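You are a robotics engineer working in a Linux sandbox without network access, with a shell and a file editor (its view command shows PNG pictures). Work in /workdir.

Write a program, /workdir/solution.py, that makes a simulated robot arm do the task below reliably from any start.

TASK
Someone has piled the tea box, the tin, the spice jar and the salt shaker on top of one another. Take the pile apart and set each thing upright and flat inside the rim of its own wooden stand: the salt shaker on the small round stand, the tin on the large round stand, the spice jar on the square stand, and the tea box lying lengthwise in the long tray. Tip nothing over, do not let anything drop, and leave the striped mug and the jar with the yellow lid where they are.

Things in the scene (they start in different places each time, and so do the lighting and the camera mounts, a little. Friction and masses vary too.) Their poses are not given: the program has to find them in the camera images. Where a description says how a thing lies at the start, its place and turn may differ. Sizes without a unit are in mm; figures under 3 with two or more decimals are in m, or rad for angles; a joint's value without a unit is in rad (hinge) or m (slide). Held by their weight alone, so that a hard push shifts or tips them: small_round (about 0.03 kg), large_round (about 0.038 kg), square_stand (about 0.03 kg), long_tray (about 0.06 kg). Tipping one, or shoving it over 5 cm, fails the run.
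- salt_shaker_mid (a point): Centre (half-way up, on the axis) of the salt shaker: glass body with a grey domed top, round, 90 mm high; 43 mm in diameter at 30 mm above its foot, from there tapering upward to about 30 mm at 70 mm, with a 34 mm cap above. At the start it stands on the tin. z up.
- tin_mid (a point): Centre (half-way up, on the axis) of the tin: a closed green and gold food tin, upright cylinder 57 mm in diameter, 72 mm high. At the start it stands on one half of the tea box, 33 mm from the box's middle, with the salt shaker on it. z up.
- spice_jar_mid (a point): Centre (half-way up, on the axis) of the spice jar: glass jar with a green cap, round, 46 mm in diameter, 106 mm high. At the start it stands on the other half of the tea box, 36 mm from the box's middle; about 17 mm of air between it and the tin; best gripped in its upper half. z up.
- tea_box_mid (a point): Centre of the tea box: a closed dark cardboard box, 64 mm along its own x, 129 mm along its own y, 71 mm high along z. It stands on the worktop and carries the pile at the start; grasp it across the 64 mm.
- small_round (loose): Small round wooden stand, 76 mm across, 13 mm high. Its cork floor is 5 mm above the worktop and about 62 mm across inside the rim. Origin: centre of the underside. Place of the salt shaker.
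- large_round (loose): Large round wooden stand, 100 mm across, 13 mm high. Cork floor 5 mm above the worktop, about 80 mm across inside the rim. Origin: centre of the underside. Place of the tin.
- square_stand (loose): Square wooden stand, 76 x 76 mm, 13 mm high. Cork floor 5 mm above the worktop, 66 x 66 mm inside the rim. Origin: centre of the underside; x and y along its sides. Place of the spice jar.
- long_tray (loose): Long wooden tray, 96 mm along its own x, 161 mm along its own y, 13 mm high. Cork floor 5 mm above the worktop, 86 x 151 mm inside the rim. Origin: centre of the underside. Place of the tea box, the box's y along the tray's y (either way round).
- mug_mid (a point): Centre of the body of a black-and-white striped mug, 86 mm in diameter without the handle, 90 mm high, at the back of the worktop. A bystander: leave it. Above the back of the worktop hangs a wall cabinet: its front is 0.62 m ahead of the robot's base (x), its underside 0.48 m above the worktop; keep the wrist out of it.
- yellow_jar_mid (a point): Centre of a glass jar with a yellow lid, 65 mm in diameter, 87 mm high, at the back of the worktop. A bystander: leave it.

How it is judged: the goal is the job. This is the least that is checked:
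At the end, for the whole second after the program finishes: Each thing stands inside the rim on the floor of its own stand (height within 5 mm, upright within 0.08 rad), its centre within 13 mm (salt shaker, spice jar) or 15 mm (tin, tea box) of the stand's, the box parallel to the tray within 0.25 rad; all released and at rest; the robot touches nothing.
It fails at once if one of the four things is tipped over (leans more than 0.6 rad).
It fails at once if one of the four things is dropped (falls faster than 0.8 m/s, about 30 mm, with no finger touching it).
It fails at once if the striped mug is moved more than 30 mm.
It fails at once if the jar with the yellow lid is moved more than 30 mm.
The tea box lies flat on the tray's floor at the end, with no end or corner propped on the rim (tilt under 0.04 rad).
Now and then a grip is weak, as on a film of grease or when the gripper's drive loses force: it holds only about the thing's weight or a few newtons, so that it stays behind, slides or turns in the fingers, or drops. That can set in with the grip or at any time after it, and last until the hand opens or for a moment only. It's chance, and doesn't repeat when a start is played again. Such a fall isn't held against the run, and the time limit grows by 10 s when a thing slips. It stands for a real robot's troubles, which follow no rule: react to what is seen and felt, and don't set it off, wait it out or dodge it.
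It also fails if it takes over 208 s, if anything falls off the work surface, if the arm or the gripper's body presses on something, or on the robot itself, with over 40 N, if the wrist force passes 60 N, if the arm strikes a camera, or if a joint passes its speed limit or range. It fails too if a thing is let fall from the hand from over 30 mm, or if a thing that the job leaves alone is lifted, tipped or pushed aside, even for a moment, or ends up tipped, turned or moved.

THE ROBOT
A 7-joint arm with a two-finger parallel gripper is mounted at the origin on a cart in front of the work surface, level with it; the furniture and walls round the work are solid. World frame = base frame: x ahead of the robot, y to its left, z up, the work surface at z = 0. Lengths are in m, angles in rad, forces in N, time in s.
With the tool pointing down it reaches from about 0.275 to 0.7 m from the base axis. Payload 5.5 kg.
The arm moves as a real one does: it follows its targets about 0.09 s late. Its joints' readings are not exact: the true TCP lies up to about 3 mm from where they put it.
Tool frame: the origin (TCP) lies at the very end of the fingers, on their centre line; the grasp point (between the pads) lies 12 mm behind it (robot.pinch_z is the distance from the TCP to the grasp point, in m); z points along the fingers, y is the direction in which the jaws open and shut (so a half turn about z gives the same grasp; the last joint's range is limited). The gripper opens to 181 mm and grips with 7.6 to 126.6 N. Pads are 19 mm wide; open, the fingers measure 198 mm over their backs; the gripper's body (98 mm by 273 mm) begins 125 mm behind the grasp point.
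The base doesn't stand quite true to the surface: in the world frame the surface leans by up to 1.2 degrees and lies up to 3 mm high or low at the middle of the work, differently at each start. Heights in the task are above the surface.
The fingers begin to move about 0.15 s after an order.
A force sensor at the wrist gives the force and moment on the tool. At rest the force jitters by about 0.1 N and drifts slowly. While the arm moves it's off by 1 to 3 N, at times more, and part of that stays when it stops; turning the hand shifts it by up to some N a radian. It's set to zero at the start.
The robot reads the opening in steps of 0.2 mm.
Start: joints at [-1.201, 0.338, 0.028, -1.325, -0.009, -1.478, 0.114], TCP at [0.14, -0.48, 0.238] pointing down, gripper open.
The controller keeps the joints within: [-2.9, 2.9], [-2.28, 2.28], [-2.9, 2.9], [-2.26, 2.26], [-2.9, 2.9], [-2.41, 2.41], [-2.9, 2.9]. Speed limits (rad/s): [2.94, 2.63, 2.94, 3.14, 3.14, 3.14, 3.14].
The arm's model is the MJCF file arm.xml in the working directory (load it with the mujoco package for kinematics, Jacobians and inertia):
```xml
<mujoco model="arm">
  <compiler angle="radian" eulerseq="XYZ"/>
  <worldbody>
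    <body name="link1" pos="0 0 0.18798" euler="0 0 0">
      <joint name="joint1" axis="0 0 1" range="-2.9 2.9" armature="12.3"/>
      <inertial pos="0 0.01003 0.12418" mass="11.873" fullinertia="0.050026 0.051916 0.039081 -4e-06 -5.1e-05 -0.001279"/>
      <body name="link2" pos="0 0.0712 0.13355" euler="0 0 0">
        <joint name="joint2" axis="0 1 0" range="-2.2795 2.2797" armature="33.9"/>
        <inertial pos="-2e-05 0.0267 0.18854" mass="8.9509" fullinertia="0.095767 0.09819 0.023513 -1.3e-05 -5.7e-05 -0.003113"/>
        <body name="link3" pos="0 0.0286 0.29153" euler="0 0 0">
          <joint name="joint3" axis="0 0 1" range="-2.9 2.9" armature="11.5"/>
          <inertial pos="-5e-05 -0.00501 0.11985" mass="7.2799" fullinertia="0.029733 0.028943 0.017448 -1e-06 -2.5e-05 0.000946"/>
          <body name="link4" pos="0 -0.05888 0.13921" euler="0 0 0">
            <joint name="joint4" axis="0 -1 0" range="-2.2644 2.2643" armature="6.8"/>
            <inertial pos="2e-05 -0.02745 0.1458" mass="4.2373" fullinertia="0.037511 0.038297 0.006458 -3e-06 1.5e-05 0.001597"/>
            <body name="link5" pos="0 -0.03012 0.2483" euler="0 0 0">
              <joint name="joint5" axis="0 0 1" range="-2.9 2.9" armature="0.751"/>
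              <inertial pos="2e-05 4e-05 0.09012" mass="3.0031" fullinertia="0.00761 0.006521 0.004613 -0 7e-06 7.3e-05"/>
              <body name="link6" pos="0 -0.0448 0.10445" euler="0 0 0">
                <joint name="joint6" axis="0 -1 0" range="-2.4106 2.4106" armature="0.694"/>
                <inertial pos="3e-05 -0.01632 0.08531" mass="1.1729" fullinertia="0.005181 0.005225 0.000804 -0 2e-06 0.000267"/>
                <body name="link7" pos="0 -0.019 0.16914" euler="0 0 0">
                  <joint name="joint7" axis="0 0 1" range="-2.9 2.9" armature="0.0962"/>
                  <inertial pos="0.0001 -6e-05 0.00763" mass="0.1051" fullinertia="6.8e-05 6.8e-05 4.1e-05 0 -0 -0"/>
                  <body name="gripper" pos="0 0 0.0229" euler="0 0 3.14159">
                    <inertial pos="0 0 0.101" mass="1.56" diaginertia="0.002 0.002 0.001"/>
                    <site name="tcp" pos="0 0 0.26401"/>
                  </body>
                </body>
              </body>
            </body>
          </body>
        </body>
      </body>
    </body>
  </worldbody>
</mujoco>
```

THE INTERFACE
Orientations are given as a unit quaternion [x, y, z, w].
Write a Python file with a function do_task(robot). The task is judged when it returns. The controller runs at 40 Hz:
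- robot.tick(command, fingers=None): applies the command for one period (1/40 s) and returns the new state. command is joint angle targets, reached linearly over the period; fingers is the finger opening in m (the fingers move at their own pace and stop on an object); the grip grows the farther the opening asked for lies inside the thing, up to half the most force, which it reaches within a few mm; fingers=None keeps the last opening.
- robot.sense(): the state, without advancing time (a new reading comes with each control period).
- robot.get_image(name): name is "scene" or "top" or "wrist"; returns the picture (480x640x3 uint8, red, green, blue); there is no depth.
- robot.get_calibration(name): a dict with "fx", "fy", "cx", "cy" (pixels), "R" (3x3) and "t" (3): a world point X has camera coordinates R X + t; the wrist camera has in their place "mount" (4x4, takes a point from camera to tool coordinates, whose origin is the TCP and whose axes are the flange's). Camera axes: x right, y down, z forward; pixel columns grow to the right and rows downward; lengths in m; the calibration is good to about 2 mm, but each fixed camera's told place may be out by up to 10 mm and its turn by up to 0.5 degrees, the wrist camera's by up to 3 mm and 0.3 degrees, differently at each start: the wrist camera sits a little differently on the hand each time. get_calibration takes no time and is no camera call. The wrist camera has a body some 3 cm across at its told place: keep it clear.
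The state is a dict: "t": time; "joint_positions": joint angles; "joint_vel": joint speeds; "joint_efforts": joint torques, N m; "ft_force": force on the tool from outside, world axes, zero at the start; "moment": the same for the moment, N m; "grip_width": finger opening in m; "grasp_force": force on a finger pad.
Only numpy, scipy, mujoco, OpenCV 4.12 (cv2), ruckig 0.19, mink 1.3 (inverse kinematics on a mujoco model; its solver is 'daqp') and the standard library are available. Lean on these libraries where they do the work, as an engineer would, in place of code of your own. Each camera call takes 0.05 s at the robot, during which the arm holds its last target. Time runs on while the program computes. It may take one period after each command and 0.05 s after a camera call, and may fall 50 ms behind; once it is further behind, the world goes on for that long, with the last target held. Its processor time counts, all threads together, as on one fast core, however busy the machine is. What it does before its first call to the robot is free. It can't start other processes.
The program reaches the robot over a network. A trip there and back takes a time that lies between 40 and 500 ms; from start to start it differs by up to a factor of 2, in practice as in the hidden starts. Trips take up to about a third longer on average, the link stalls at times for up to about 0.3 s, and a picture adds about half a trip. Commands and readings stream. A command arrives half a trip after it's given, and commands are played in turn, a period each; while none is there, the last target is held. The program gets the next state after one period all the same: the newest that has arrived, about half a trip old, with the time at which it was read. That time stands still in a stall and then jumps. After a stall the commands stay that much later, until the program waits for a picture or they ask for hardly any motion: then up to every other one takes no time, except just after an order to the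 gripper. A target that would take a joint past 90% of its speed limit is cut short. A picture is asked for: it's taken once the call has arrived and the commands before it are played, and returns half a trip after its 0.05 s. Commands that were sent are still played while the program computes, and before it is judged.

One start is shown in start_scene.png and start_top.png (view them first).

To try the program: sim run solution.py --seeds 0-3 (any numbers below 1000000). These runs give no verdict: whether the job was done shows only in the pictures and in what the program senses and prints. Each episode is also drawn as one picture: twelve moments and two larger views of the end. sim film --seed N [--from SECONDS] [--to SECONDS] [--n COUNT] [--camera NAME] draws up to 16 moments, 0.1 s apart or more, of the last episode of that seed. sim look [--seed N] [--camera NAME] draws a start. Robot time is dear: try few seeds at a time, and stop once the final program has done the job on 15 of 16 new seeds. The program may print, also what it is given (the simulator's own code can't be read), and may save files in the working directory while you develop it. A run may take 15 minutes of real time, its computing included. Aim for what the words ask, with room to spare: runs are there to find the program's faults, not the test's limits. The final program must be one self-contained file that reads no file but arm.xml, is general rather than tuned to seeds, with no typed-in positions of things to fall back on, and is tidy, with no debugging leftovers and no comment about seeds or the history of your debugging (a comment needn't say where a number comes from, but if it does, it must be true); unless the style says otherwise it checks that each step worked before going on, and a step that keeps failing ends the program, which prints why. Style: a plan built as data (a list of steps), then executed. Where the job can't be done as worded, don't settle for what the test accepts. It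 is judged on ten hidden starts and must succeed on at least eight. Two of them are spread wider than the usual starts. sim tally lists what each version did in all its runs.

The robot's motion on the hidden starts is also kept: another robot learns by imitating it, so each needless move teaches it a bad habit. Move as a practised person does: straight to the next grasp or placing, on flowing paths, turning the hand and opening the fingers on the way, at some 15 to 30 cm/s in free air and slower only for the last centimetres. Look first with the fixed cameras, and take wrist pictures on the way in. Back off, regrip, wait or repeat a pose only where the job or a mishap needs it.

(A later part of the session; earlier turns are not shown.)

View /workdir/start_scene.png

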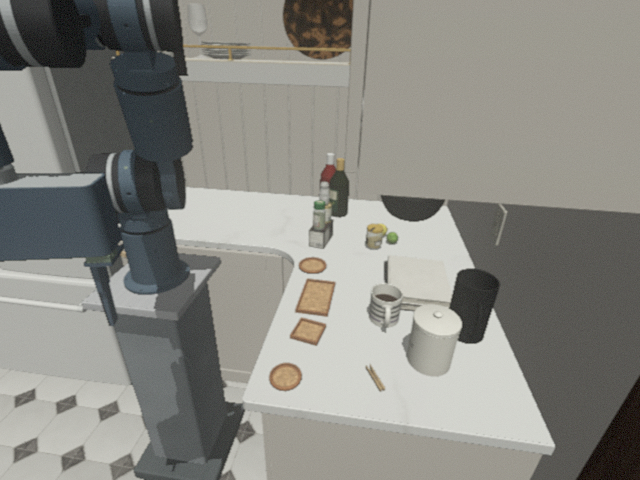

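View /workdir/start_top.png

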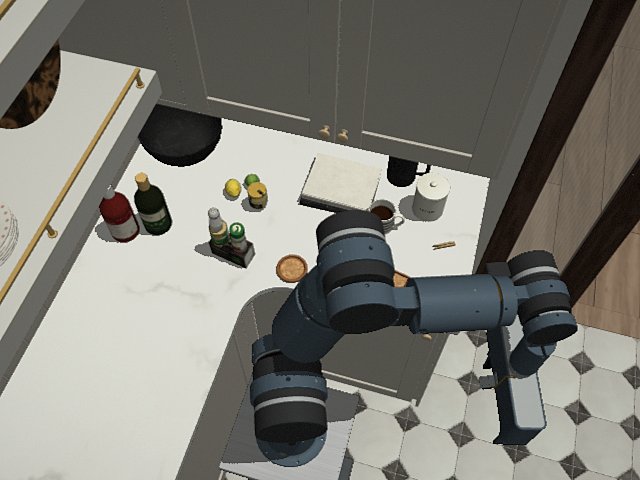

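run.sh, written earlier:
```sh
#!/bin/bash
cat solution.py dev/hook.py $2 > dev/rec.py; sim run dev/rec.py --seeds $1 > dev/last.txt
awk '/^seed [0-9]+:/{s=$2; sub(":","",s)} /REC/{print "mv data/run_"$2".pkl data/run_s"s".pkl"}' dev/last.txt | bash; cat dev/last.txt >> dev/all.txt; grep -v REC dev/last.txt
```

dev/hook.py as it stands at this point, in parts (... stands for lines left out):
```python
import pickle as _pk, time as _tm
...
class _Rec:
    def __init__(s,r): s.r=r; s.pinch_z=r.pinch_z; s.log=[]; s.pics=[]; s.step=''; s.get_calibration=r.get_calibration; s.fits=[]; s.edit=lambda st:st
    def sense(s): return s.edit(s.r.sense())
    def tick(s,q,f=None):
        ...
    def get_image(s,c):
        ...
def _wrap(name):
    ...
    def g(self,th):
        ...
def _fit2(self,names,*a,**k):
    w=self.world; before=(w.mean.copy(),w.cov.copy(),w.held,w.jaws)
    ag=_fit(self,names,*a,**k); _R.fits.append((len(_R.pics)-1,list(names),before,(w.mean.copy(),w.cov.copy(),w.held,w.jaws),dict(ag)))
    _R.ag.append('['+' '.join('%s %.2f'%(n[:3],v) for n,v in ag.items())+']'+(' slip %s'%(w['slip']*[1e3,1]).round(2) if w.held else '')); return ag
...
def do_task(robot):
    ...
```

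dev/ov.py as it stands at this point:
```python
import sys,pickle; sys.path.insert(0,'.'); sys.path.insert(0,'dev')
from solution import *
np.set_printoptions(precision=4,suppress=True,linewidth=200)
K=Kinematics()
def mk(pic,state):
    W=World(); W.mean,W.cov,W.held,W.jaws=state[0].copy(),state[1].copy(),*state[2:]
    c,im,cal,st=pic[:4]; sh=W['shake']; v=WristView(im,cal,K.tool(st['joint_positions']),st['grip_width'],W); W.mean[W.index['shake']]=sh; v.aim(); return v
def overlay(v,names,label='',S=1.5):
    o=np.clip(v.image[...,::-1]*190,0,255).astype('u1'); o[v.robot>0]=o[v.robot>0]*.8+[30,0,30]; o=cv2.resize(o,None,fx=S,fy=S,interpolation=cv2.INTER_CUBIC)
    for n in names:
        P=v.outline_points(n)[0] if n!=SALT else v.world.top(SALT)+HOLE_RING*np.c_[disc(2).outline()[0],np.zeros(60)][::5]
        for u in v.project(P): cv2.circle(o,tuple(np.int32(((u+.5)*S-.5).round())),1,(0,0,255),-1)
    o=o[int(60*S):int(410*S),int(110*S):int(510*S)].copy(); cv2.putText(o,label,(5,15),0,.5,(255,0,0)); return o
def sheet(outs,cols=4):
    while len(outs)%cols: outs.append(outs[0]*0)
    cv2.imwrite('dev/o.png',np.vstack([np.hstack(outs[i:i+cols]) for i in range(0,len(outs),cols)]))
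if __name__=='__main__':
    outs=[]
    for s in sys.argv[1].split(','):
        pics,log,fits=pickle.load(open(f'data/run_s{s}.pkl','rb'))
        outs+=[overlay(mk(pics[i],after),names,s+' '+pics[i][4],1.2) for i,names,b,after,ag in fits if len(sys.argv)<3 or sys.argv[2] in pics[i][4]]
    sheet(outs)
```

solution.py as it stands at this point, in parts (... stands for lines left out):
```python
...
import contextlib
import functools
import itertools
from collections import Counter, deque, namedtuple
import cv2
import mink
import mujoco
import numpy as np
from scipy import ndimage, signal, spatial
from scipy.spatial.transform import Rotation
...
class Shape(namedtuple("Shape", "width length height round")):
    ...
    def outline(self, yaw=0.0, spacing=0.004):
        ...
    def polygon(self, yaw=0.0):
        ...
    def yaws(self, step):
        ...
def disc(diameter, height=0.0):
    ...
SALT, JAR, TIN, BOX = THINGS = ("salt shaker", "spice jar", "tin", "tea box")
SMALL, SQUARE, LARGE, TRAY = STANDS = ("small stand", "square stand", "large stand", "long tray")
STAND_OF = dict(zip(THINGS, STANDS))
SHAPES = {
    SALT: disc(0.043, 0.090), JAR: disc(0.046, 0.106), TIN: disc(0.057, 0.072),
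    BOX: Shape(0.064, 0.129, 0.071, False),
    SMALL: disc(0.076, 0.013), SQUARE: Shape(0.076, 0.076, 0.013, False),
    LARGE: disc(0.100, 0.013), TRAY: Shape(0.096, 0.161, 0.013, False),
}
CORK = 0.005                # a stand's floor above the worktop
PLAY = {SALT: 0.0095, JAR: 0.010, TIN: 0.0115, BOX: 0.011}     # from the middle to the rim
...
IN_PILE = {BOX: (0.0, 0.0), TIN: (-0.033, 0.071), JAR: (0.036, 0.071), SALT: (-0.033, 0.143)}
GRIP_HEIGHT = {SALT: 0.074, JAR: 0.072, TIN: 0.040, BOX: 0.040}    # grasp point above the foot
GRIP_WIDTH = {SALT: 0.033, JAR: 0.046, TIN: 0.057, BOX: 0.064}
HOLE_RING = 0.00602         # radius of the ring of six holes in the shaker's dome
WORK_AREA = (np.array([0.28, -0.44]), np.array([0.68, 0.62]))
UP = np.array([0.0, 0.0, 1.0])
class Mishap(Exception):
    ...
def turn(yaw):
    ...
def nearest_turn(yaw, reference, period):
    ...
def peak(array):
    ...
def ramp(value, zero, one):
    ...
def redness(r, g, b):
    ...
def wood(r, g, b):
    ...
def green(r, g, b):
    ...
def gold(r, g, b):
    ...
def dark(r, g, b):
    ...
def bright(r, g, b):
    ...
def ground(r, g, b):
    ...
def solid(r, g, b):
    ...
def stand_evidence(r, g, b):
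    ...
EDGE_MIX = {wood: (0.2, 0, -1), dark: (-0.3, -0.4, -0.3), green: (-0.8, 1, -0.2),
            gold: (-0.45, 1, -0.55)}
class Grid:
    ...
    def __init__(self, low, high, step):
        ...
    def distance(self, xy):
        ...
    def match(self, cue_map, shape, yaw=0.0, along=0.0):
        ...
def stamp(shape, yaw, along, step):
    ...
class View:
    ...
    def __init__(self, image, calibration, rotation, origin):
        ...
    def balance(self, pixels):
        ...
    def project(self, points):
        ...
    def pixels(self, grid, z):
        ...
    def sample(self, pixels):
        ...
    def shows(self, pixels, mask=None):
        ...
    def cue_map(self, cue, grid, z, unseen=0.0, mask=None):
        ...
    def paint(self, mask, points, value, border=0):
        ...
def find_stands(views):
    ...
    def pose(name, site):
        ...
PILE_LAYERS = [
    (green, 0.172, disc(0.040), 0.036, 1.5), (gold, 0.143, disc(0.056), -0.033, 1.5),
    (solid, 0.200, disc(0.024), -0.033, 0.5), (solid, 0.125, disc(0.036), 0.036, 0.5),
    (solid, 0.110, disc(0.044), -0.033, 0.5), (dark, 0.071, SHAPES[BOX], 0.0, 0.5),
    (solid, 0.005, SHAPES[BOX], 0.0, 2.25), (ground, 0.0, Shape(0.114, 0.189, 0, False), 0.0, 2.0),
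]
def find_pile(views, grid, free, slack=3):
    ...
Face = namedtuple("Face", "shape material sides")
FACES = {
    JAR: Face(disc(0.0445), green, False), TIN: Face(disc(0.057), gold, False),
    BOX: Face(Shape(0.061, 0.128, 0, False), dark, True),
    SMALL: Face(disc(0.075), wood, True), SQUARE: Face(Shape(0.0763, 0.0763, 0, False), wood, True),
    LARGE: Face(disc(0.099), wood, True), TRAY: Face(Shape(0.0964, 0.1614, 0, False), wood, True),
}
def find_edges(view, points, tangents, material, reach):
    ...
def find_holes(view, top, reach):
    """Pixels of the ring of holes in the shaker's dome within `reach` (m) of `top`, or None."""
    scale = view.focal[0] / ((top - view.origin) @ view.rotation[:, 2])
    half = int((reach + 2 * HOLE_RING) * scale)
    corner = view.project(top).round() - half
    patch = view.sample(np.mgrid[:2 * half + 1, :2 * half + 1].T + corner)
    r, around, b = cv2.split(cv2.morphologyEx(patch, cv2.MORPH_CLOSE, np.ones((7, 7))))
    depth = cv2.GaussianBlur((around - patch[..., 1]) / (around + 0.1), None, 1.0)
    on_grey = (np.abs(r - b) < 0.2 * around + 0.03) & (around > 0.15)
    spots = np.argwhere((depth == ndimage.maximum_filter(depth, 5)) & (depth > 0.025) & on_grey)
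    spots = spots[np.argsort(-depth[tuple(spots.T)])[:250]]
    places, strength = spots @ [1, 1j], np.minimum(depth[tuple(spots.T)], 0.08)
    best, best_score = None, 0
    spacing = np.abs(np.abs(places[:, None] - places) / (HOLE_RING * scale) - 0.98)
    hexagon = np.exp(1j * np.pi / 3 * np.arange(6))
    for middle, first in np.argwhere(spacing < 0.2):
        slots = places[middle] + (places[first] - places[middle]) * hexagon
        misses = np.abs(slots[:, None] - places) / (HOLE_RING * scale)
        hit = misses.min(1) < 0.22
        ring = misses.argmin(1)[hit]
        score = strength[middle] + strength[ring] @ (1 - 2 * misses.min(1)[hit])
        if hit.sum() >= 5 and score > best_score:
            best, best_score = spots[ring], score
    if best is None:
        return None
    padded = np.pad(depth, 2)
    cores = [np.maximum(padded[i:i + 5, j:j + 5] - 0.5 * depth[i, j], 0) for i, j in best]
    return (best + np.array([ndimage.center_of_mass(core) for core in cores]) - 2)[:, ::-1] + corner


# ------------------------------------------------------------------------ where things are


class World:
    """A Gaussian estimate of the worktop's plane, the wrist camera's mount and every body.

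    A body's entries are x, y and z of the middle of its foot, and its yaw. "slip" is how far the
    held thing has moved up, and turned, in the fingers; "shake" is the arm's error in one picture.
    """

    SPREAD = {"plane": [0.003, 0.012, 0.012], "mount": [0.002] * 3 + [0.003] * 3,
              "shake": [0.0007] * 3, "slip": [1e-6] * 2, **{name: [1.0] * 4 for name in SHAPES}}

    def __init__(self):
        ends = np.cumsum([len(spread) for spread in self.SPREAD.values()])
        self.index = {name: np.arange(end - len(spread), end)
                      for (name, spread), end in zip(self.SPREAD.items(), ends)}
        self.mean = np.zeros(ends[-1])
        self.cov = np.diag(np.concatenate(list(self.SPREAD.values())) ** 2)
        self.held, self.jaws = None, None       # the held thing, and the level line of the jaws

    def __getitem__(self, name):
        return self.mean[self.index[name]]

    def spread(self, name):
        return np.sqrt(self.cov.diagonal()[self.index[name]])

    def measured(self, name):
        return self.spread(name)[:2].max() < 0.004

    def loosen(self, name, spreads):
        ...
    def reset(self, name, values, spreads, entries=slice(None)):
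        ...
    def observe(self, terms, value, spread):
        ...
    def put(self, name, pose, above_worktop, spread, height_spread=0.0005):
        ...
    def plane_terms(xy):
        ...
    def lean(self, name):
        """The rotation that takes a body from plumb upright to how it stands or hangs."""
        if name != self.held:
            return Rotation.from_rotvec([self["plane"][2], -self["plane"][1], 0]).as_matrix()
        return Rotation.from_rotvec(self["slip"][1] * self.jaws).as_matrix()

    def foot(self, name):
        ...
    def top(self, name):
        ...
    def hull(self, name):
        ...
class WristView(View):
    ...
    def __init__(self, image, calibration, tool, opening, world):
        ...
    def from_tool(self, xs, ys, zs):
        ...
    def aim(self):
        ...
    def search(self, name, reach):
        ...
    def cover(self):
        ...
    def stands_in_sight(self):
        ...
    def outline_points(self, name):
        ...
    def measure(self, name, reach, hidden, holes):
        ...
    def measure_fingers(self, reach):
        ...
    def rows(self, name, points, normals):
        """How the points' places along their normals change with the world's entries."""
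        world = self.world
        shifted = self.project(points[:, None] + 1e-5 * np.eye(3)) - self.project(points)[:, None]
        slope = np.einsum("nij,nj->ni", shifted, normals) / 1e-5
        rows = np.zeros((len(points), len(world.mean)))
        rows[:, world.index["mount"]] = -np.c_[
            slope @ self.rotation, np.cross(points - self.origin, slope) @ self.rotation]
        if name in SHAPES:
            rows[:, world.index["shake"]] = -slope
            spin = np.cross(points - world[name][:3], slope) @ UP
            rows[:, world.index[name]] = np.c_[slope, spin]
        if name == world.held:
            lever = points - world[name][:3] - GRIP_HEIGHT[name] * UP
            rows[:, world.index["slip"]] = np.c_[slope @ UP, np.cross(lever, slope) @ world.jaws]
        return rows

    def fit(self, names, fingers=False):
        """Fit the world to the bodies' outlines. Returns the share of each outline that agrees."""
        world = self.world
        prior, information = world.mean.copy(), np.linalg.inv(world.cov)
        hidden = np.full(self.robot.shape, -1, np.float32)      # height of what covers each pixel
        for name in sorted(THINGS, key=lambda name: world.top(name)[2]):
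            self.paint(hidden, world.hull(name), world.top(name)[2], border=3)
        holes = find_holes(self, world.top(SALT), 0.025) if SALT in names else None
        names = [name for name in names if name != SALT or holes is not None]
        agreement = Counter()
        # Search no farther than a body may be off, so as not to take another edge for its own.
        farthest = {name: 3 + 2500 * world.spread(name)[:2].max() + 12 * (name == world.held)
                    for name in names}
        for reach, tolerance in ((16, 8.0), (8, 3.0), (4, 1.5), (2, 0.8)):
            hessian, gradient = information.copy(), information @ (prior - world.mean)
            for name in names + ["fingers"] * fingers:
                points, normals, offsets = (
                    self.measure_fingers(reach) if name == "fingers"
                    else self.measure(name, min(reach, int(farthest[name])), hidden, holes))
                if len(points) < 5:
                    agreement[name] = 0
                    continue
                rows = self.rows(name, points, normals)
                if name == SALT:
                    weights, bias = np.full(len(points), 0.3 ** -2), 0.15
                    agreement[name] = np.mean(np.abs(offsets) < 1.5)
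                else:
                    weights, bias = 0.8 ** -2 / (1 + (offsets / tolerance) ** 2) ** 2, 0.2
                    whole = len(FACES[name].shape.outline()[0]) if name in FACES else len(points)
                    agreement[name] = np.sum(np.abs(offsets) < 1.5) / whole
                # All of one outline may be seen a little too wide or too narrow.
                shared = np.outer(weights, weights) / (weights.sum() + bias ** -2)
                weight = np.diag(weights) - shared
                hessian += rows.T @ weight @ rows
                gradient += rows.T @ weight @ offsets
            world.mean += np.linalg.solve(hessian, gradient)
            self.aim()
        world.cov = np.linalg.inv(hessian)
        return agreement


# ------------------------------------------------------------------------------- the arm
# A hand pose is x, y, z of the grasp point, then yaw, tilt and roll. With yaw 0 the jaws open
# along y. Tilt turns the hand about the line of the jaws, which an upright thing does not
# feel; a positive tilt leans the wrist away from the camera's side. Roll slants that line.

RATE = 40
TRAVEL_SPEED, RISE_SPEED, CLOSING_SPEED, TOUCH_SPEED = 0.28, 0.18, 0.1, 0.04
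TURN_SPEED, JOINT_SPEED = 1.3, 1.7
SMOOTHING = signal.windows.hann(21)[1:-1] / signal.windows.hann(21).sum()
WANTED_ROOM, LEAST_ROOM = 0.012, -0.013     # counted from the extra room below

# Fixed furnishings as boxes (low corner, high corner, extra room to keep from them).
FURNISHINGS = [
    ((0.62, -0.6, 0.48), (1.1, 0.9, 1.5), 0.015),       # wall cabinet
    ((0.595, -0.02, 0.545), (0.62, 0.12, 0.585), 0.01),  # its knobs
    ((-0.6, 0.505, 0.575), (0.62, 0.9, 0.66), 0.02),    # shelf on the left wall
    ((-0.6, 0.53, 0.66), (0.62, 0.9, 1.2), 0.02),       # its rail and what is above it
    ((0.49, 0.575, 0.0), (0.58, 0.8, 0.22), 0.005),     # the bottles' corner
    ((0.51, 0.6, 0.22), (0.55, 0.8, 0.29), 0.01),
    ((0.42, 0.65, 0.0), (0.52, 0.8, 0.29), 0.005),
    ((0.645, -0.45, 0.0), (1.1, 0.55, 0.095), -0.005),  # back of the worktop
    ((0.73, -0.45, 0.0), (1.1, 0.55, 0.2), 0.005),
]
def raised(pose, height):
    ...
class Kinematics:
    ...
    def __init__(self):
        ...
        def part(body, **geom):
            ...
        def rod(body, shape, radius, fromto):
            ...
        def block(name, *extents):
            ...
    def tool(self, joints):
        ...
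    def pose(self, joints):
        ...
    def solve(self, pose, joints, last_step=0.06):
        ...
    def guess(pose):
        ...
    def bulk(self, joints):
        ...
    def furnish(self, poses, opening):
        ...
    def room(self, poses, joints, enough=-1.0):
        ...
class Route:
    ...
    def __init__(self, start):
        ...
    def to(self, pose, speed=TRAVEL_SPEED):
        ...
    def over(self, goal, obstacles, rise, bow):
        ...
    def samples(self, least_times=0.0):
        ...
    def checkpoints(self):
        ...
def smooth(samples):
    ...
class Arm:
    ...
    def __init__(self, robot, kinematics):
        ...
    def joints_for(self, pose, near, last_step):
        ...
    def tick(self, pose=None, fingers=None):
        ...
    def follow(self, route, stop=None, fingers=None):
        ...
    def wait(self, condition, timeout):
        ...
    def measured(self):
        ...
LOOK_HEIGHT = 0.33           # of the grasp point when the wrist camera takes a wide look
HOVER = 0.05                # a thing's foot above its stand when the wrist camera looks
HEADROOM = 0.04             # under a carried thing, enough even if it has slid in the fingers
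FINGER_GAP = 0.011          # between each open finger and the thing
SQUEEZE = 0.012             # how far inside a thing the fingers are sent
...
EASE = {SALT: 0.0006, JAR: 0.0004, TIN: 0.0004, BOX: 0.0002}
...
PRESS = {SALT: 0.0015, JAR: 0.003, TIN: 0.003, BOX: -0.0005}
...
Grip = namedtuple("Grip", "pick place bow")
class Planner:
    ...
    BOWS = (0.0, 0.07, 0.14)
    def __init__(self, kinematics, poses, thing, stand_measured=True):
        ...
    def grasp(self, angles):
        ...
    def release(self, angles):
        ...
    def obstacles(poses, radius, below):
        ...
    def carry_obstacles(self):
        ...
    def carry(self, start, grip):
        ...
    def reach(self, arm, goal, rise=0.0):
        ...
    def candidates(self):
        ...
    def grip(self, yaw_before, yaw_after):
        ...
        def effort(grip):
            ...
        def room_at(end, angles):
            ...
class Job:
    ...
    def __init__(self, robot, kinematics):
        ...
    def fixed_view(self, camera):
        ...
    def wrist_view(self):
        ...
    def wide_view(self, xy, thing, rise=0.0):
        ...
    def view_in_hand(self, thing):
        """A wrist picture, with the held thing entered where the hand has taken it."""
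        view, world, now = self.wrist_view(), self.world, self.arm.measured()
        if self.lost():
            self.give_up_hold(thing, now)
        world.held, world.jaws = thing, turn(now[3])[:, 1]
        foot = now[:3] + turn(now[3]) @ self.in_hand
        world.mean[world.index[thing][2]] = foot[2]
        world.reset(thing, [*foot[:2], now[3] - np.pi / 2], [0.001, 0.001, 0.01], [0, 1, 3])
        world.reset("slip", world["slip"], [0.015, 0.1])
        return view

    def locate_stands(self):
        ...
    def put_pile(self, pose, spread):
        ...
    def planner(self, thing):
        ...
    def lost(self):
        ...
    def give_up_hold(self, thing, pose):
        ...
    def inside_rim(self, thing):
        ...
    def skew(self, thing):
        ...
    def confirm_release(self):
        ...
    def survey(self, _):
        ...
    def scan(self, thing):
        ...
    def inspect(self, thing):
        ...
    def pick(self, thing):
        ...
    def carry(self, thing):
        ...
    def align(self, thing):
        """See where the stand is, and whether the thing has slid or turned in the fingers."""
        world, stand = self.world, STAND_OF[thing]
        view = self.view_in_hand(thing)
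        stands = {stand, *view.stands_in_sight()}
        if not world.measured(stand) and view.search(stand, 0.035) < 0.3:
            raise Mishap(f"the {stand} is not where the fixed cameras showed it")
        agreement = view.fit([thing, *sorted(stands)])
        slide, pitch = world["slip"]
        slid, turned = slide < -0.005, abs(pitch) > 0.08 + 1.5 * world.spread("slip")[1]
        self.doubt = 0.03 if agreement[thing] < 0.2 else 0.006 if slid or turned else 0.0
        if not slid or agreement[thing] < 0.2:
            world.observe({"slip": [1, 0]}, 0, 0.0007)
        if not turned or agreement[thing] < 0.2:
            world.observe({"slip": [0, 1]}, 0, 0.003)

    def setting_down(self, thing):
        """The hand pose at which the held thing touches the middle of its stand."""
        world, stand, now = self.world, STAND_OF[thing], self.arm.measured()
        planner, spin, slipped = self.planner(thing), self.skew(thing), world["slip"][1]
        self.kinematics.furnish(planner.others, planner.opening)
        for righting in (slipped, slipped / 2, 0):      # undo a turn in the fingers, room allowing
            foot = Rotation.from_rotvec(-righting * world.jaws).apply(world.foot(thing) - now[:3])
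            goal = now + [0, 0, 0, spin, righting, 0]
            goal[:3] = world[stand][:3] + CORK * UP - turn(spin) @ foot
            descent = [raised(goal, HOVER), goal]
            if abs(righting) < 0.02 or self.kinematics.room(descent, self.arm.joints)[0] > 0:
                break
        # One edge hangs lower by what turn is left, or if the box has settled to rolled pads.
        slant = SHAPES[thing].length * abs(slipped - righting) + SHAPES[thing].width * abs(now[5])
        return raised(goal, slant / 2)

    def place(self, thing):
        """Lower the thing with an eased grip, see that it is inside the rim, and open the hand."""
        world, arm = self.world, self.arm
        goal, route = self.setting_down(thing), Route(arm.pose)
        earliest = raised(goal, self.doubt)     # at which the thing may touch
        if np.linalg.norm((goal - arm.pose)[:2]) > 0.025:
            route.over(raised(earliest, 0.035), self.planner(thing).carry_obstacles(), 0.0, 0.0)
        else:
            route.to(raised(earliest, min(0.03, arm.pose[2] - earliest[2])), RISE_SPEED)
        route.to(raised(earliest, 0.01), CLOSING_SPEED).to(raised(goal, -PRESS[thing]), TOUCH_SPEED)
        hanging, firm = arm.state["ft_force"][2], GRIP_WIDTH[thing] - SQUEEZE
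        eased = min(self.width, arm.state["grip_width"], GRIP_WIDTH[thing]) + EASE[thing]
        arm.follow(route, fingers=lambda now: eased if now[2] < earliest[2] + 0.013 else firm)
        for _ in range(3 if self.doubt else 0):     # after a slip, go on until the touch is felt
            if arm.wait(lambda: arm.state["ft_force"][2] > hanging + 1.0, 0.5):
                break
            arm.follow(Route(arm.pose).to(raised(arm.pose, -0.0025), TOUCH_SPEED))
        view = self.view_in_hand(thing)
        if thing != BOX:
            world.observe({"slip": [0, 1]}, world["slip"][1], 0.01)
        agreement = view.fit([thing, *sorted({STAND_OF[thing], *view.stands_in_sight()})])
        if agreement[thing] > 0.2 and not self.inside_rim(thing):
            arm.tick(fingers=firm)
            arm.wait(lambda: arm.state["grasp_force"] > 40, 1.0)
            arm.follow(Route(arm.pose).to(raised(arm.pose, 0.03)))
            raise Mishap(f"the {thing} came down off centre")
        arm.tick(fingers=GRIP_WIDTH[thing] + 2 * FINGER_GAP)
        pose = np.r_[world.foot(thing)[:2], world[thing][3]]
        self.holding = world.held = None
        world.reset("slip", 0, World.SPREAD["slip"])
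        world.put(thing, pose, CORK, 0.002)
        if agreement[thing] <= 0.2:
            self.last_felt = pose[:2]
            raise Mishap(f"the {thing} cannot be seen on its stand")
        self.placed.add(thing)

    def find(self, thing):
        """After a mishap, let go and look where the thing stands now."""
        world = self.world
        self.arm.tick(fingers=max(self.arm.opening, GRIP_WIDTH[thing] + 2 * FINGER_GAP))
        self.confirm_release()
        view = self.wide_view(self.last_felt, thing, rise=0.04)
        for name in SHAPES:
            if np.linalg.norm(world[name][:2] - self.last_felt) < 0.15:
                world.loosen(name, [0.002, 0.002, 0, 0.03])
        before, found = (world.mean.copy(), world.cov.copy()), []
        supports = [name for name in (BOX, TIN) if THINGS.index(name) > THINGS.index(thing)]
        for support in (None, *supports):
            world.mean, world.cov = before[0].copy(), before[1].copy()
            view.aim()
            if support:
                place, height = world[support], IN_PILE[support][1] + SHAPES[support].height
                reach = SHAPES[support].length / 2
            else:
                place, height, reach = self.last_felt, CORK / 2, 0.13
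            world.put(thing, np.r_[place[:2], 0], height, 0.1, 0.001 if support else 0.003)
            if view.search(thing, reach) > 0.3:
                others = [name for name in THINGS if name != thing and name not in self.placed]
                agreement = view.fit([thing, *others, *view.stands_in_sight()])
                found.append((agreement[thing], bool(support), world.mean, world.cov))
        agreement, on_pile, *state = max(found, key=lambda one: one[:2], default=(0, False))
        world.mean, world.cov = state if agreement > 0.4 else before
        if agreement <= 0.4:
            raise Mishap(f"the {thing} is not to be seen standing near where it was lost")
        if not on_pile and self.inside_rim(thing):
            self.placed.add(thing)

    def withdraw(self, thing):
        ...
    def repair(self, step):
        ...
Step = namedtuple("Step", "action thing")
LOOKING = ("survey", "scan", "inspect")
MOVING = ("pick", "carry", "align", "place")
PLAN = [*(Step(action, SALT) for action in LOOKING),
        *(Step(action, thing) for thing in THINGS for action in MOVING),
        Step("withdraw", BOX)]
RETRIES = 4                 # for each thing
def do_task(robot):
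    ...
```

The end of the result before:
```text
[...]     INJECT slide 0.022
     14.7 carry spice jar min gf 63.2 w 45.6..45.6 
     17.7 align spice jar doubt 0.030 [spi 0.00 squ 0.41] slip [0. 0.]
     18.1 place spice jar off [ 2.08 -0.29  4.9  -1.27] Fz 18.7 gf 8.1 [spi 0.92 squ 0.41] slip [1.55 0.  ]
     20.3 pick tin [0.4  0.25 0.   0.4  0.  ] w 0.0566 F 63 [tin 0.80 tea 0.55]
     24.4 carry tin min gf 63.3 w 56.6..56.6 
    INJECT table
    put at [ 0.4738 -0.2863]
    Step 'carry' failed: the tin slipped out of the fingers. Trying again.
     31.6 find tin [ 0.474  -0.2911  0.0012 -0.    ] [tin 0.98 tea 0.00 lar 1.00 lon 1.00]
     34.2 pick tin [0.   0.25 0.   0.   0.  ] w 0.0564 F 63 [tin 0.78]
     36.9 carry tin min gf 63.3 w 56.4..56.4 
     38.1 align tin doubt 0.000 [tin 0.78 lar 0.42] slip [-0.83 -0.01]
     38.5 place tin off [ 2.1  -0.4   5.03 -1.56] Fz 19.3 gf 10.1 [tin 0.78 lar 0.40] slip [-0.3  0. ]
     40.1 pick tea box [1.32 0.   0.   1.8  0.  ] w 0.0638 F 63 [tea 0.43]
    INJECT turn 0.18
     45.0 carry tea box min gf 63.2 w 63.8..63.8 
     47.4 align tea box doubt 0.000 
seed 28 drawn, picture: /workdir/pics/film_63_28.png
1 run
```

```bash
cd /workdir && cat > dev/ov2.py <<'E'
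import sys; sys.path.insert(0,'dev')
from ov import *
outs=[]
for s,k in (('16','align tea'),('16','pick tea'),('7','align salt'),('7','place salt'),('28','align spice'),('16','align spice')):
    pics,log,fits=pickle.load(open(f'data/run_s{s}.pkl','rb'))
    i,names,b,after,ag=[f for f in fits if k in pics[f[0]][4]][0]
    outs.append(overlay(mk(pics[i],after),names,s+' '+pics[i][4],1.6))
sheet(outs,3)
E
python dev/ov2.py
```

View /workdir/dev/o.png

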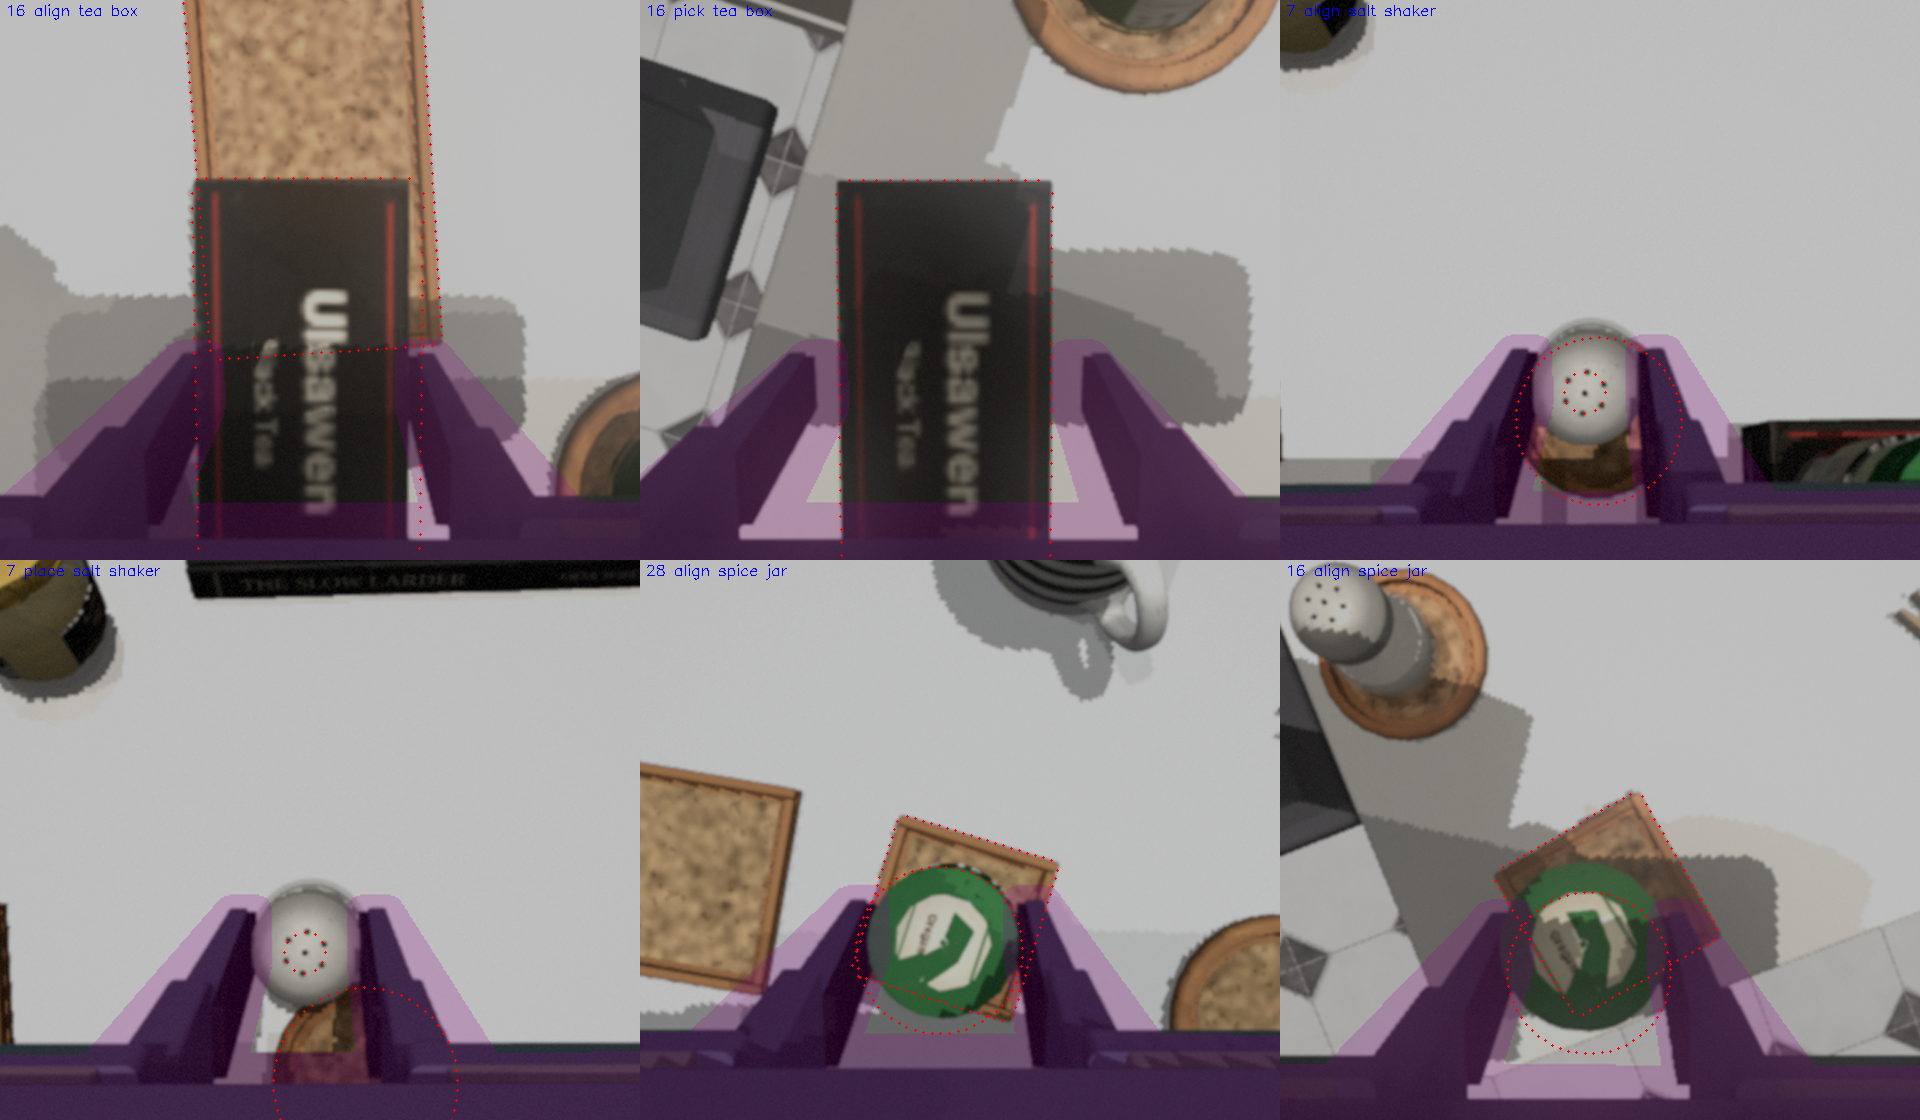

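```bash
cd /workdir && python - <<'E'
import sys,pickle; sys.path.insert(0,'.')
from solution import *
pics,log,fits=pickle.load(open('data/run_s7.pkl','rb'))
L=[l for l in log if l[0].startswith('place')]
print('seed 7: commanded joint4 extreme',min(l[1][3] for l in L),'measured',min(l[3]['joint_positions'][3] for l in L))
E
cat > dev/e5.py <<'E'
exec(open('dev/ed.py').read())
rep('''    def spread(self, name):
''','''    def save(self):
        return self.mean.copy(), self.cov.copy()

    def restore(self, saved):
        self.mean, self.cov = (array.copy() for array in saved)

    def spread(self, name):
''')
rep('''        world.cov = np.linalg.inv(hessian)
        return agreement
''','''        world.cov = np.linalg.inv(hessian)
        return agreement

    def search_slide(self):
        """Start the held thing from the slide in the fingers at which its outline fits best."""
        world, before, results = self.world, self.world.save(), []
        for slide in (0.0, -0.012, -0.024, -0.036):
            world.reset("slip", slide, 0.01, [0])
            agreement = self.fit([world.held])[world.held]
            results.append((agreement + 0.06 * (slide == 0), world["slip"][0]))
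            world.restore(before)
            self.aim()
            if agreement > 0.7:
                break
        world.reset("slip", max(results)[1], 0.005, [0])
''')
rep('''        agreement = view.fit([thing, *sorted(stands)])
''','''        view.search_slide()
        agreement = view.fit([thing, *sorted(stands)])
''')
between('''        before, found = (world.mean.copy()''','''        supports =''','''        before, found = world.save(), []
''')
rep("            world.mean, world.cov = before[0].copy(), before[1].copy()\n","            world.restore(before)\n")
rep("bool(support), world.mean, world.cov))","bool(support), world.save()))")
between('''        agreement, on_pile, *state''','''        if agreement <= 0.4''','''        agreement, on_pile, state = max(found, key=lambda one: one[:2], default=(0, False, None))
        world.restore(state if agreement > 0.4 else before)
''')
between('''        for _ in range(3 if self.doubt''','''            arm.follow(Route(arm.pose).to(raised(arm.pose, -0.0025)''','''        lowest = goal[2] + world["slip"][0] - 0.006
        while self.doubt and arm.pose[2] > lowest:      # after a slip, feel for the touch
            if arm.wait(lambda: arm.state["ft_force"][2] > hanging + 1.0, 0.5):
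                break
''')
rep("earliest[2] + 0.013 else","earliest[2] + 0.02 else")
done()
E
python dev/e5.py
cat > dev/t7.py <<'E'
import sys,pickle,time,glob; sys.path.insert(0,'.')
from solution import *
np.set_printoptions(precision=2,suppress=True,linewidth=200)
K=Kinematics();K.pinch=.0115
for s in sys.argv[1].split(','):
    pics,log,fits=pickle.load(open(f'data/run_s{s}.pkl','rb')); seen=set()
    for ip,names,b,a,ag in fits:
        c,im,cal,st,step,n=pics[ip]
        if not step.startswith('align') or ip in seen: continue
        seen.add(ip); names=[f[1] for f in fits if f[0]==ip][-1]
        W=World(); W.restore(b[:2]); W.held=b[2]; W.jaws=b[3] if b[3].ndim==1 else turn(K.pose(st['joint_positions'])[3])[:,1]
        v=WristView(im,cal,K.tool(st['joint_positions']),st['grip_width'],W); t=time.process_time()
        f=v.fit; R=[]
        def g(n): r=f(n); R.append('%.2f@%.0f'%(r[W.held],W['slip'][0]*1e3)); return r
        v.fit=g; v.search_slide(); t=time.process_time()-t; r=f(names)
        print(s,step,R,'-> %.2f'%r[W.held],W['slip']*[1e3,1],'%.0f ms'%(t*1e3))
E
python dev/t7.py 2,3,5,20,16,28,7
```

```text
seed 7: commanded joint4 extreme -2.3282162038578114 measured -2.2671721430582625
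2 align salt shaker ['1.00@0'] -> 1.00 [ 0.28 -0.02] 35 ms
2 align spice jar ['0.90@-0'] -> 0.90 [ 0.32 -0.01] 14 ms
2 align tin ['0.83@-0'] -> 0.83 [-0.3   0.01] 15 ms
2 align tea box ['0.32@-0', '0.32@-0', '0.32@-1', '0.28@-2'] -> 0.32 [ 0.07 -0.02] 98 ms
3 align salt shaker ['1.00@1'] -> 1.00 [1.18 0.  ] 38 ms
3 align spice jar ['1.00@0'] -> 1.00 [0.12 0.04] 15 ms
3 align tin ['0.98@-0'] -> 0.98 [0.56 0.01] 15 ms
3 align tea box ['0.52@-0', '0.52@-1', '0.51@-1', '0.49@-1'] -> 0.52 [-0.28  0.03] 104 ms
5 align salt shaker ['1.00@1'] -> 1.00 [0.85 0.03] 26 ms
5 align spice jar ['1.00@-0'] -> 1.00 [0.07 0.04] 18 ms
5 align tin ['0.77@-0'] -> 0.78 [-0.29  0.02] 15 ms
5 align tea box ['0.49@-0', '0.49@-1', '0.49@-1', '0.48@-1'] -> 0.49 [-0.15  0.03] 99 ms
20 align salt shaker ['1.00@1'] -> 1.00 [0.92 0.07] 69 ms
20 align spice jar ['1.00@0'] -> 1.00 [-0.01  0.03] 16 ms
20 align tin ['1.00@-1'] -> 1.00 [-0.83  0.01] 15 ms
20 align tea box ['0.12@6', '0.27@-13', '0.17@-31', '0.17@-35'] -> 0.15 [-22.62   0.08] 109 ms
16 align salt shaker ['1.00@-1'] -> 1.00 [0.08 0.04] 47 ms
16 align spice jar ['0.10@-6', '0.60@-3', '0.85@-1'] -> 0.07 [-2.41  0.02] 29 ms
16 align tin ['0.83@-0'] -> 0.85 [ 0.   -0.02] 14 ms
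16 align tea box ['0.34@-2', '0.52@-14', '0.53@-14', '0.53@-14'] -> 0.52 [-13.86  -0.01] 79 ms
28 align salt shaker ['1.00@-7'] -> 1.00 [-6.52 -0.01] 34 ms
28 align spice jar ['0.00@0', '1.00@-21'] -> 0.70 [-22.21   0.01] 22 ms
28 align tin ['0.78@-1'] -> 0.78 [-0.84 -0.01] 11 ms
7 align salt shaker ['1.00@0'] -> 1.00 [ 0.05 -0.12] 20 ms
7 align salt shaker ['1.00@0'] -> 1.00 [ 0.09 -0.12] 18 ms
7 align salt shaker ['1.00@0'] -> 1.00 [ 0.31 -0.12] 32 ms
7 align salt shaker ['1.00@0'] -> 1.00 [ 0.17 -0.11] 22 ms
7 align salt shaker ['1.00@1'] -> 1.00 [ 0.98 -0.15] 20 ms
```

```bash
cd /workdir && cat > dev/e6.py <<'E'
exec(open('dev/ed.py').read())
between('    def search_slide(self)','# ------------------------------------------------------------------------------- the arm','''    def fit_held(self):
        """Fit the held thing, starting from several slides in the fingers, and keep the best."""
        world, before, results = self.world, self.world.save(), []
        for slide in (0.0, -0.016, -0.032):
            world.restore(before)
            world.reset("slip", slide, 0.015, [0])
            self.aim()
            results.append((self.fit([world.held])[world.held] - 0.06 * (slide < 0), world.save()))
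            if results[-1][0] > 0.7:
                break
        agreement, best = max(results, key=lambda result: result[0])
        world.restore(best)
        self.aim()
        return agreement


''')
between('''        view.search_slide()''','''    def setting_down''','''        seen = view.fit_held() > 0.2
        view.fit(sorted(stands))
        slide, pitch, _ = world["slip"]
        slid, turned = slide < -0.005, abs(pitch) > 0.08 + 1.5 * world.spread("slip")[1]
        self.doubt = 0.03 if not seen else 0.006 if slid or turned else 0.0
        if not (seen and slid):
            world.observe({"slip": [1, 0, 0]}, 0, 0.0007)
        if not (seen and turned):
            world.observe({"slip": [0, 1, 0]}, 0, 0.003)

''')
rep('''world.observe({"slip": [0, 1]}, world["slip"][1], 0.01)''','''world.observe({"slip": [0, 1, 0]}, world["slip"][1], 0.01)''')
rep('"slip": [1e-6] * 2','"slip": [1e-6] * 3')
rep('''"slip" is how far the
    held thing has moved up, and turned, in the fingers; "shake" is the arm's error in one picture.
''','''"slip" is how far the
    held thing has moved up in the fingers, and has turned about the line of the jaws and across
    it. "shake" is the arm's error in one picture.
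''')
rep("self.held, self.jaws = None, None       # the held thing, and the level line of the jaws",
    "self.held, self.axes = None, None       # the held thing, and the two axes it may turn about")
rep('Rotation.from_rotvec(self["slip"][1] * self.jaws)','Rotation.from_rotvec(self.axes @ self["slip"][1:])')
rep("np.cross(lever, slope) @ world.jaws]","np.cross(lever, slope) @ world.axes]")
rep("world.held, world.jaws = thing, turn(now[3])[:, 1]","world.held, world.axes = thing, turn(now[3])[:, [1, 0]]")
rep('''world.reset("slip", world["slip"], [0.015, 0.1])''','''world.reset("slip", world["slip"], [0.015, 0.1, 0.002 + abs(now[5]) / 2])''')
rep('''            foot = Rotation.from_rotvec(-righting * world.jaws).apply(world.foot(thing) - now[:3])
''','''            undo = Rotation.from_rotvec(-righting * world.axes[:, 0])
            foot = undo.apply(world.foot(thing) - now[:3])
''')
rep('''        if name in SHAPES:
            rows[:, world.index["shake"]] = -slope
''','''        if name in SHAPES:
            rows[:, world.index["shake"]] = -slope * (name != world.held)
''')
done()
E
python dev/e6.py; sed -i 's/w\.jaws/w.axes/g' dev/hook.py; sed -i 's/\*\[1e3,1\]).round(2) if w.held/*[1e3,1,1]).round(2) if w.held/' dev/hook.py; sed -i 's/W.held,W.jaws=/W.held,W.axes=/' dev/ov.py
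cat > dev/t7.py <<'E'
import sys,pickle,time,glob; sys.path.insert(0,'.')
from solution import *
np.set_printoptions(precision=2,suppress=True,linewidth=200)
K=Kinematics();K.pinch=.0115
for s in sys.argv[1].split(','):
    pics,log,fits=pickle.load(open(f'data/run_s{s}.pkl','rb')); seen=set()
    for ip,names,b,a,ag in fits:
        c,im,cal,st,step,n=pics[ip]
        if not step.startswith('align') or ip in seen: continue
        seen.add(ip); now=K.pose(st['joint_positions'])
        W=World(); m,C=b[:2]
        if len(m)<len(W.mean):
            k=W.index['slip'][2]; m=np.insert(m,k,0); C=np.insert(np.insert(C,k,0,0),k,0,1); C[k,k]=(0.002+max(abs(now[5])/2,.045*(b[2]==BOX and s in '2 3')))**2
        W.restore((m,C)); W.held=b[2]; W.axes=turn(now[3])[:,[1,0]]
        if b[3].shape==(3,3): W.mean[W.index[W.held][:3]]=now[:3]+turn(now[3])@b[3].T@(W[W.held][:3]-now[:3])
        v=WristView(im,cal,K.tool(st['joint_positions']),st['grip_width'],W); t=time.process_time()
        f=v.fit; R=[]
        def g(n): r=f(n); R.append('%.2f@%.0f'%(r[W.held],W['slip'][0]*1e3)); return r
        v.fit=g; r=v.fit_held(); t=time.process_time()-t
        print(s,step,R,'-> %.2f'%r,W['slip']*[1e3,1,1],'%.0f ms'%(t*1e3))
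E
python dev/t7.py 2,3,5,20,16,28;  python -m pyflakes solution.py
```

```text
2 align salt shaker ['1.00@0'] -> 1.00 [ 0.35  0.01 -0.  ] 33 ms
2 align spice jar ['0.90@0'] -> 0.90 [ 0.05 -0.   -0.  ] 14 ms
2 align tin ['0.83@-0'] -> 0.83 [-0.35  0.01 -0.  ] 15 ms
2 align tea box ['0.32@-0', '0.32@-0', '0.32@-0'] -> 0.32 [-0.28 -0.02  0.01] 73 ms
3 align salt shaker ['1.00@1'] -> 1.00 [ 1.33  0.03 -0.  ] 37 ms
3 align spice jar ['1.00@0'] -> 1.00 [0.11 0.03 0.  ] 14 ms
3 align tin ['0.98@-0'] -> 0.98 [-0.05  0.02 -0.  ] 15 ms
3 align tea box ['0.53@0', '0.53@0', '0.53@0'] -> 0.53 [ 0.36  0.03 -0.06] 77 ms
5 align salt shaker ['1.00@1'] -> 1.00 [ 0.91  0.03 -0.  ] 27 ms
5 align spice jar ['1.00@-0'] -> 1.00 [-0.02  0.04 -0.  ] 15 ms
5 align tin ['0.77@-0'] -> 0.77 [-0.36  0.02 -0.  ] 15 ms
5 align tea box ['0.49@-0', '0.49@-0', '0.49@-1'] -> 0.49 [-0.37  0.03 -0.  ] 53 ms
20 align salt shaker ['1.00@1'] -> 1.00 [1.12 0.05 0.  ] 43 ms
20 align spice jar ['1.00@0'] -> 1.00 [ 0.09  0.04 -0.  ] 15 ms
20 align tin ['1.00@-1'] -> 1.00 [-0.58  0.02 -0.  ] 11 ms
20 align tea box ['0.41@5', '0.39@5', '0.37@3'] -> 0.41 [ 4.9  -0.02 -0.1 ] 55 ms
16 align salt shaker ['1.00@-1'] -> 1.00 [-0.71  0.   -0.  ] 43 ms
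16 align spice jar ['0.12@-8', '0.83@-1'] -> 0.77 [-0.67  0.23 -0.  ] 20 ms
16 align tin ['0.83@-0'] -> 0.83 [-0.11 -0.   -0.  ] 11 ms
16 align tea box ['0.34@-2', '0.52@-14', '0.52@-14'] -> 0.46 [-13.98  -0.    -0.  ] 59 ms
28 align salt shaker ['1.00@-7'] -> 1.00 [-7.44  0.   -0.  ] 30 ms
28 align spice jar ['0.00@0', '1.00@-21'] -> 0.94 [-21.34   0.02  -0.  ] 25 ms
28 align tin ['0.78@-1'] -> 0.78 [-0.9  0.   0. ] 15 ms
```

```bash
cd /workdir && cat > dev/e7.py <<'E'
exec(open('dev/ed.py').read())
between('''            results.append((self.fit([world.held])''','''        world.restore(best)''','''            agreement = self.fit([world.held])[world.held]
            merit = agreement - 0.06 * (slide < 0)      # a slide must fit clearly better than none
            results.append((merit, agreement, world.save()))
            if agreement > 0.7:
                break
        _, agreement, best = max(results, key=lambda result: result[0])
''')
done()
E
python dev/e7.py
(cat dev/inj.py; echo "FAULT={JAR:('stay',0),TIN:('slide',.018),BOX:('stay',0)}") > dev/injA.py
(cat dev/inj.py; echo "FAULT={SALT:('slide',.013),JAR:('table',.085),BOX:('slide',.015)}") > dev/injB.py
bash dev/run.sh 39 dev/injA.py; bash dev/run.sh 30 dev/injB.py
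```

```text
seed 39: stopped at 35.28 s: the arm or the gripper's body pressed on something with over 40 N (gripper body/arm wrist3 on upper_left_c8) (35.28 s, 0.35 s of it while the program computed)
  peaks (forces smoothed over 0.04 s; joint_speed as a share of its limit): {'wrist_N': 40.95, 'joint_speed': 0.54}
  printed:
      0.0 survey salt shaker  
      0.0 scan salt shaker  
      0.0 inspect salt shaker [ 0.5605 -0.0022 -0.0046 -3.0241] plane [-0.0034 -0.0047  0.0074] [sal 1.00 spi 0.98 tin 0.50 tea 0.35 sma 0.98 squ 1.00 lar 0.78 fin 0.95]
      3.4 pick salt shaker [0.   0.25 0.   0.   0.07] w 0.0324 F 63 [sal 1.00 spi 0.65 tin 0.43 tea 0.22]
      5.4 carry salt shaker min gf 63.1 w 32.4..32.4 
      7.4 align salt shaker doubt 0.000 [sal 1.00] slip [ 0.79  0.02 -0.  ] [sma 0.42 squ 0.99] slip [ 0.49  0.02 -0.  ]
      7.7 place salt shaker off [ 2.83 -0.59  5.23 -1.59] Fz 10.7 gf 9.2 [sal 1.00 sma 0.53 squ 1.00] slip [ 0.34  0.   -0.  ]
      9.3 pick spice jar [0.8 0.4 0.  0.8 0. ] w 0.0456 F 63 [spi 1.00 tin 0.98 tea 0.17]
    INJECT stay
     13.0 carry spice jar min gf 0.0 w 34.0..45.6 
    Step 'carry' failed: the spice jar slipped out of the fingers. Trying again.
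     14.3 find spice jar [ 0.5621 -0.0364  0.0662  0.0043] [spi 0.17 tin 1.00 tea 0.44 sma 0.70 squ 0.93 lar 1.00] [spi 0.98 tin 0.98 tea 0.43 sma 0.70 squ 0.93 lar 1.00]
     16.6 pick spice jar [0.8 0.4 0.  0.8 0. ] w 0.0456 F 64 [spi 0.98 tin 0.98 tea 0.17]
     18.9 carry spice jar min gf 63.3 w 45.6..45.6 
     20.9 align spice jar doubt 0.000 [spi 1.00] slip [ 0.29 -0.04 -0.  ] [sma 0.65 squ 0.07] slip [ 0.13 -0.04 -0.  ]
     21.3 place spice jar off [ 2.82 -1.54  5.39 -1.01] Fz 16.3 gf 7.7 [spi 1.00 squ 0.14] slip [ 2.2 -0.   0. ]
     22.7 pick tin [0.8  0.25 0.   0.8  0.  ] w 0.0566 F 63 [tin 0.83 tea 0.06]
    INJECT slide 0.018
     26.0 carry tin min gf 63.3 w 56.4..56.6 
     27.5 align tin doubt 0.006 [tin 0.22] slip [-3.77 -0.02 -0.  ] [tin 0.82] slip [-18.47  -0.01  -0.  ] [lar 0.43 lon 0.90] slip [-18.3   -0.01  -0.  ]
     27.9 place tin off [ 0.18  0.6   5.16 -0.77] Fz 22.1 gf 10.1 [tin 0.78 lar 0.40] slip [-15.95  -0.    -0.  ]
     29.3 pick tea box [ 1.7   0.   -0.09  1.44  0.  ] w 0.0658 F 63 [tea 0.44]
    INJECT stay
     32.8 carry tea box min gf 0.0 w 52.0..65.8 
    Step 'carry' failed: the tea box slipped out of the fingers. Trying again.
     34.1 find tea box [ 0.558  -0.0031 -0.0046 -3.0227] 
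seed 39 drawn, picture: /workdir/pics/film_64_39.png
1 run
seed 30: stopped at 47.34 s: the force at the wrist passed 60 N (47.34 s, 0.3 s of it while the program computed)
  peaks (forces smoothed over 0.04 s; joint_speed as a share of its limit): {'wrist_N': 61.8, 'joint_speed': 0.53}
  printed:
      0.0 survey salt shaker  
      0.0 scan salt shaker  [squ 1.00 lar 0.92 lon 0.99 fin 0.95]
      3.1 inspect salt shaker [ 0.3975  0.4022 -0.0065 -2.9325] plane [-0.0054  0.0029 -0.0024] [sal 1.00 spi 0.87 tin 0.52 tea 0.31 sma 0.90 lon 0.91 fin 0.97]
      5.8 pick salt shaker [0.8  0.25 0.   0.8  0.  ] w 0.0299 F 56 [sal 1.00 spi 0.22 tin 0.33 tea 0.33]
    INJECT slide 0.013
      7.7 carry salt shaker min gf 54.7 w 29.4..29.6 
      9.9 align salt shaker doubt 0.006 [sal 1.00] slip [-14.98  -0.03  -0.  ] [sma 0.40] slip [-14.38  -0.03  -0.  ]
     10.2 place salt shaker off [ 1.82  1.26  5.28 -0.78] Fz 23.2 gf 29.1 [sal 1.00 sma 0.52] slip [-15.3  -0.   -0. ]
     11.7 pick spice jar [1.2  0.25 0.   1.2  0.  ] w 0.0458 F 64 [spi 0.93 tin 0.98 tea 0.35]
     14.4 carry spice jar min gf 63.1 w 45.6..45.6 
    INJECT table
    put at [ 0.4724 -0.1018]
    Step 'carry' failed: the spice jar slipped out of the fingers. Trying again.
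     21.1 find spice jar [ 0.4755 -0.1032 -0.003  -0.0012] [spi 1.00 tin 0.00 tea 0.00 squ 0.97 lar 0.92 lon 0.98]
     23.5 pick spice jar [0.   0.25 0.   0.   0.  ] w 0.0456 F 64 [spi 0.82]
     25.9 carry spice jar min gf 63.2 w 45.6..45.6 
     27.0 align spice jar doubt 0.000 [spi 0.82] slip [ 0.05 -0.03 -0.  ] [lar 0.95 squ 0.41] slip [ 0.14 -0.03 -0.  ]
     27.4 place spice jar off [ 2.96 -0.4   4.71 -3.15] Fz 17.7 gf 8.1 [spi 0.80 lar 0.92 squ 0.33] slip [ 2.66 -0.   -0.  ]
     28.8 pick tin [0.8  0.25 0.   0.8  0.  ] w 0.0566 F 63 [tin 0.80 tea 0.19]
     33.3 carry tin min gf 63.1 w 56.6..56.6 
     37.1 align tin doubt 0.000 [tin 0.83] slip [-1.21 -0.01 -0.  ] [lar 0.43 squ 0.75] slip [-1.17 -0.01 -0.  ]
     37.4 place tin off [ 1.38 -1.98  5.29 -0.72] Fz 19.8 gf 9.2 [tin 0.82 lar 0.45 squ 0.76] slip [ 1.52 -0.   -0.  ]
     38.8 pick tea box [ 1.78  0.15 -0.03  1.37  0.  ] w 0.0638 F 63 [tea 0.65]
    INJECT slide 0.015
     43.8 carry tea box min gf 63.0 w 63.8..63.8 
     46.2 align tea box doubt 0.000 [tea 0.48] slip [-2.01 -0.    0.01] [tea 0.53] slip [-15.18   0.01  -0.  ] [tea 0.53] slip [-15.3    0.01  -0.  ] [lon 0.21] slip [-2.   -0.    0.01]
     46.5 place tea box off [-2.05 -2.29 51.69 -3.14] Fz 1.1 gf 63.1 
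seed 30 drawn, picture: /workdir/pics/film_65_30.png
1 run
```

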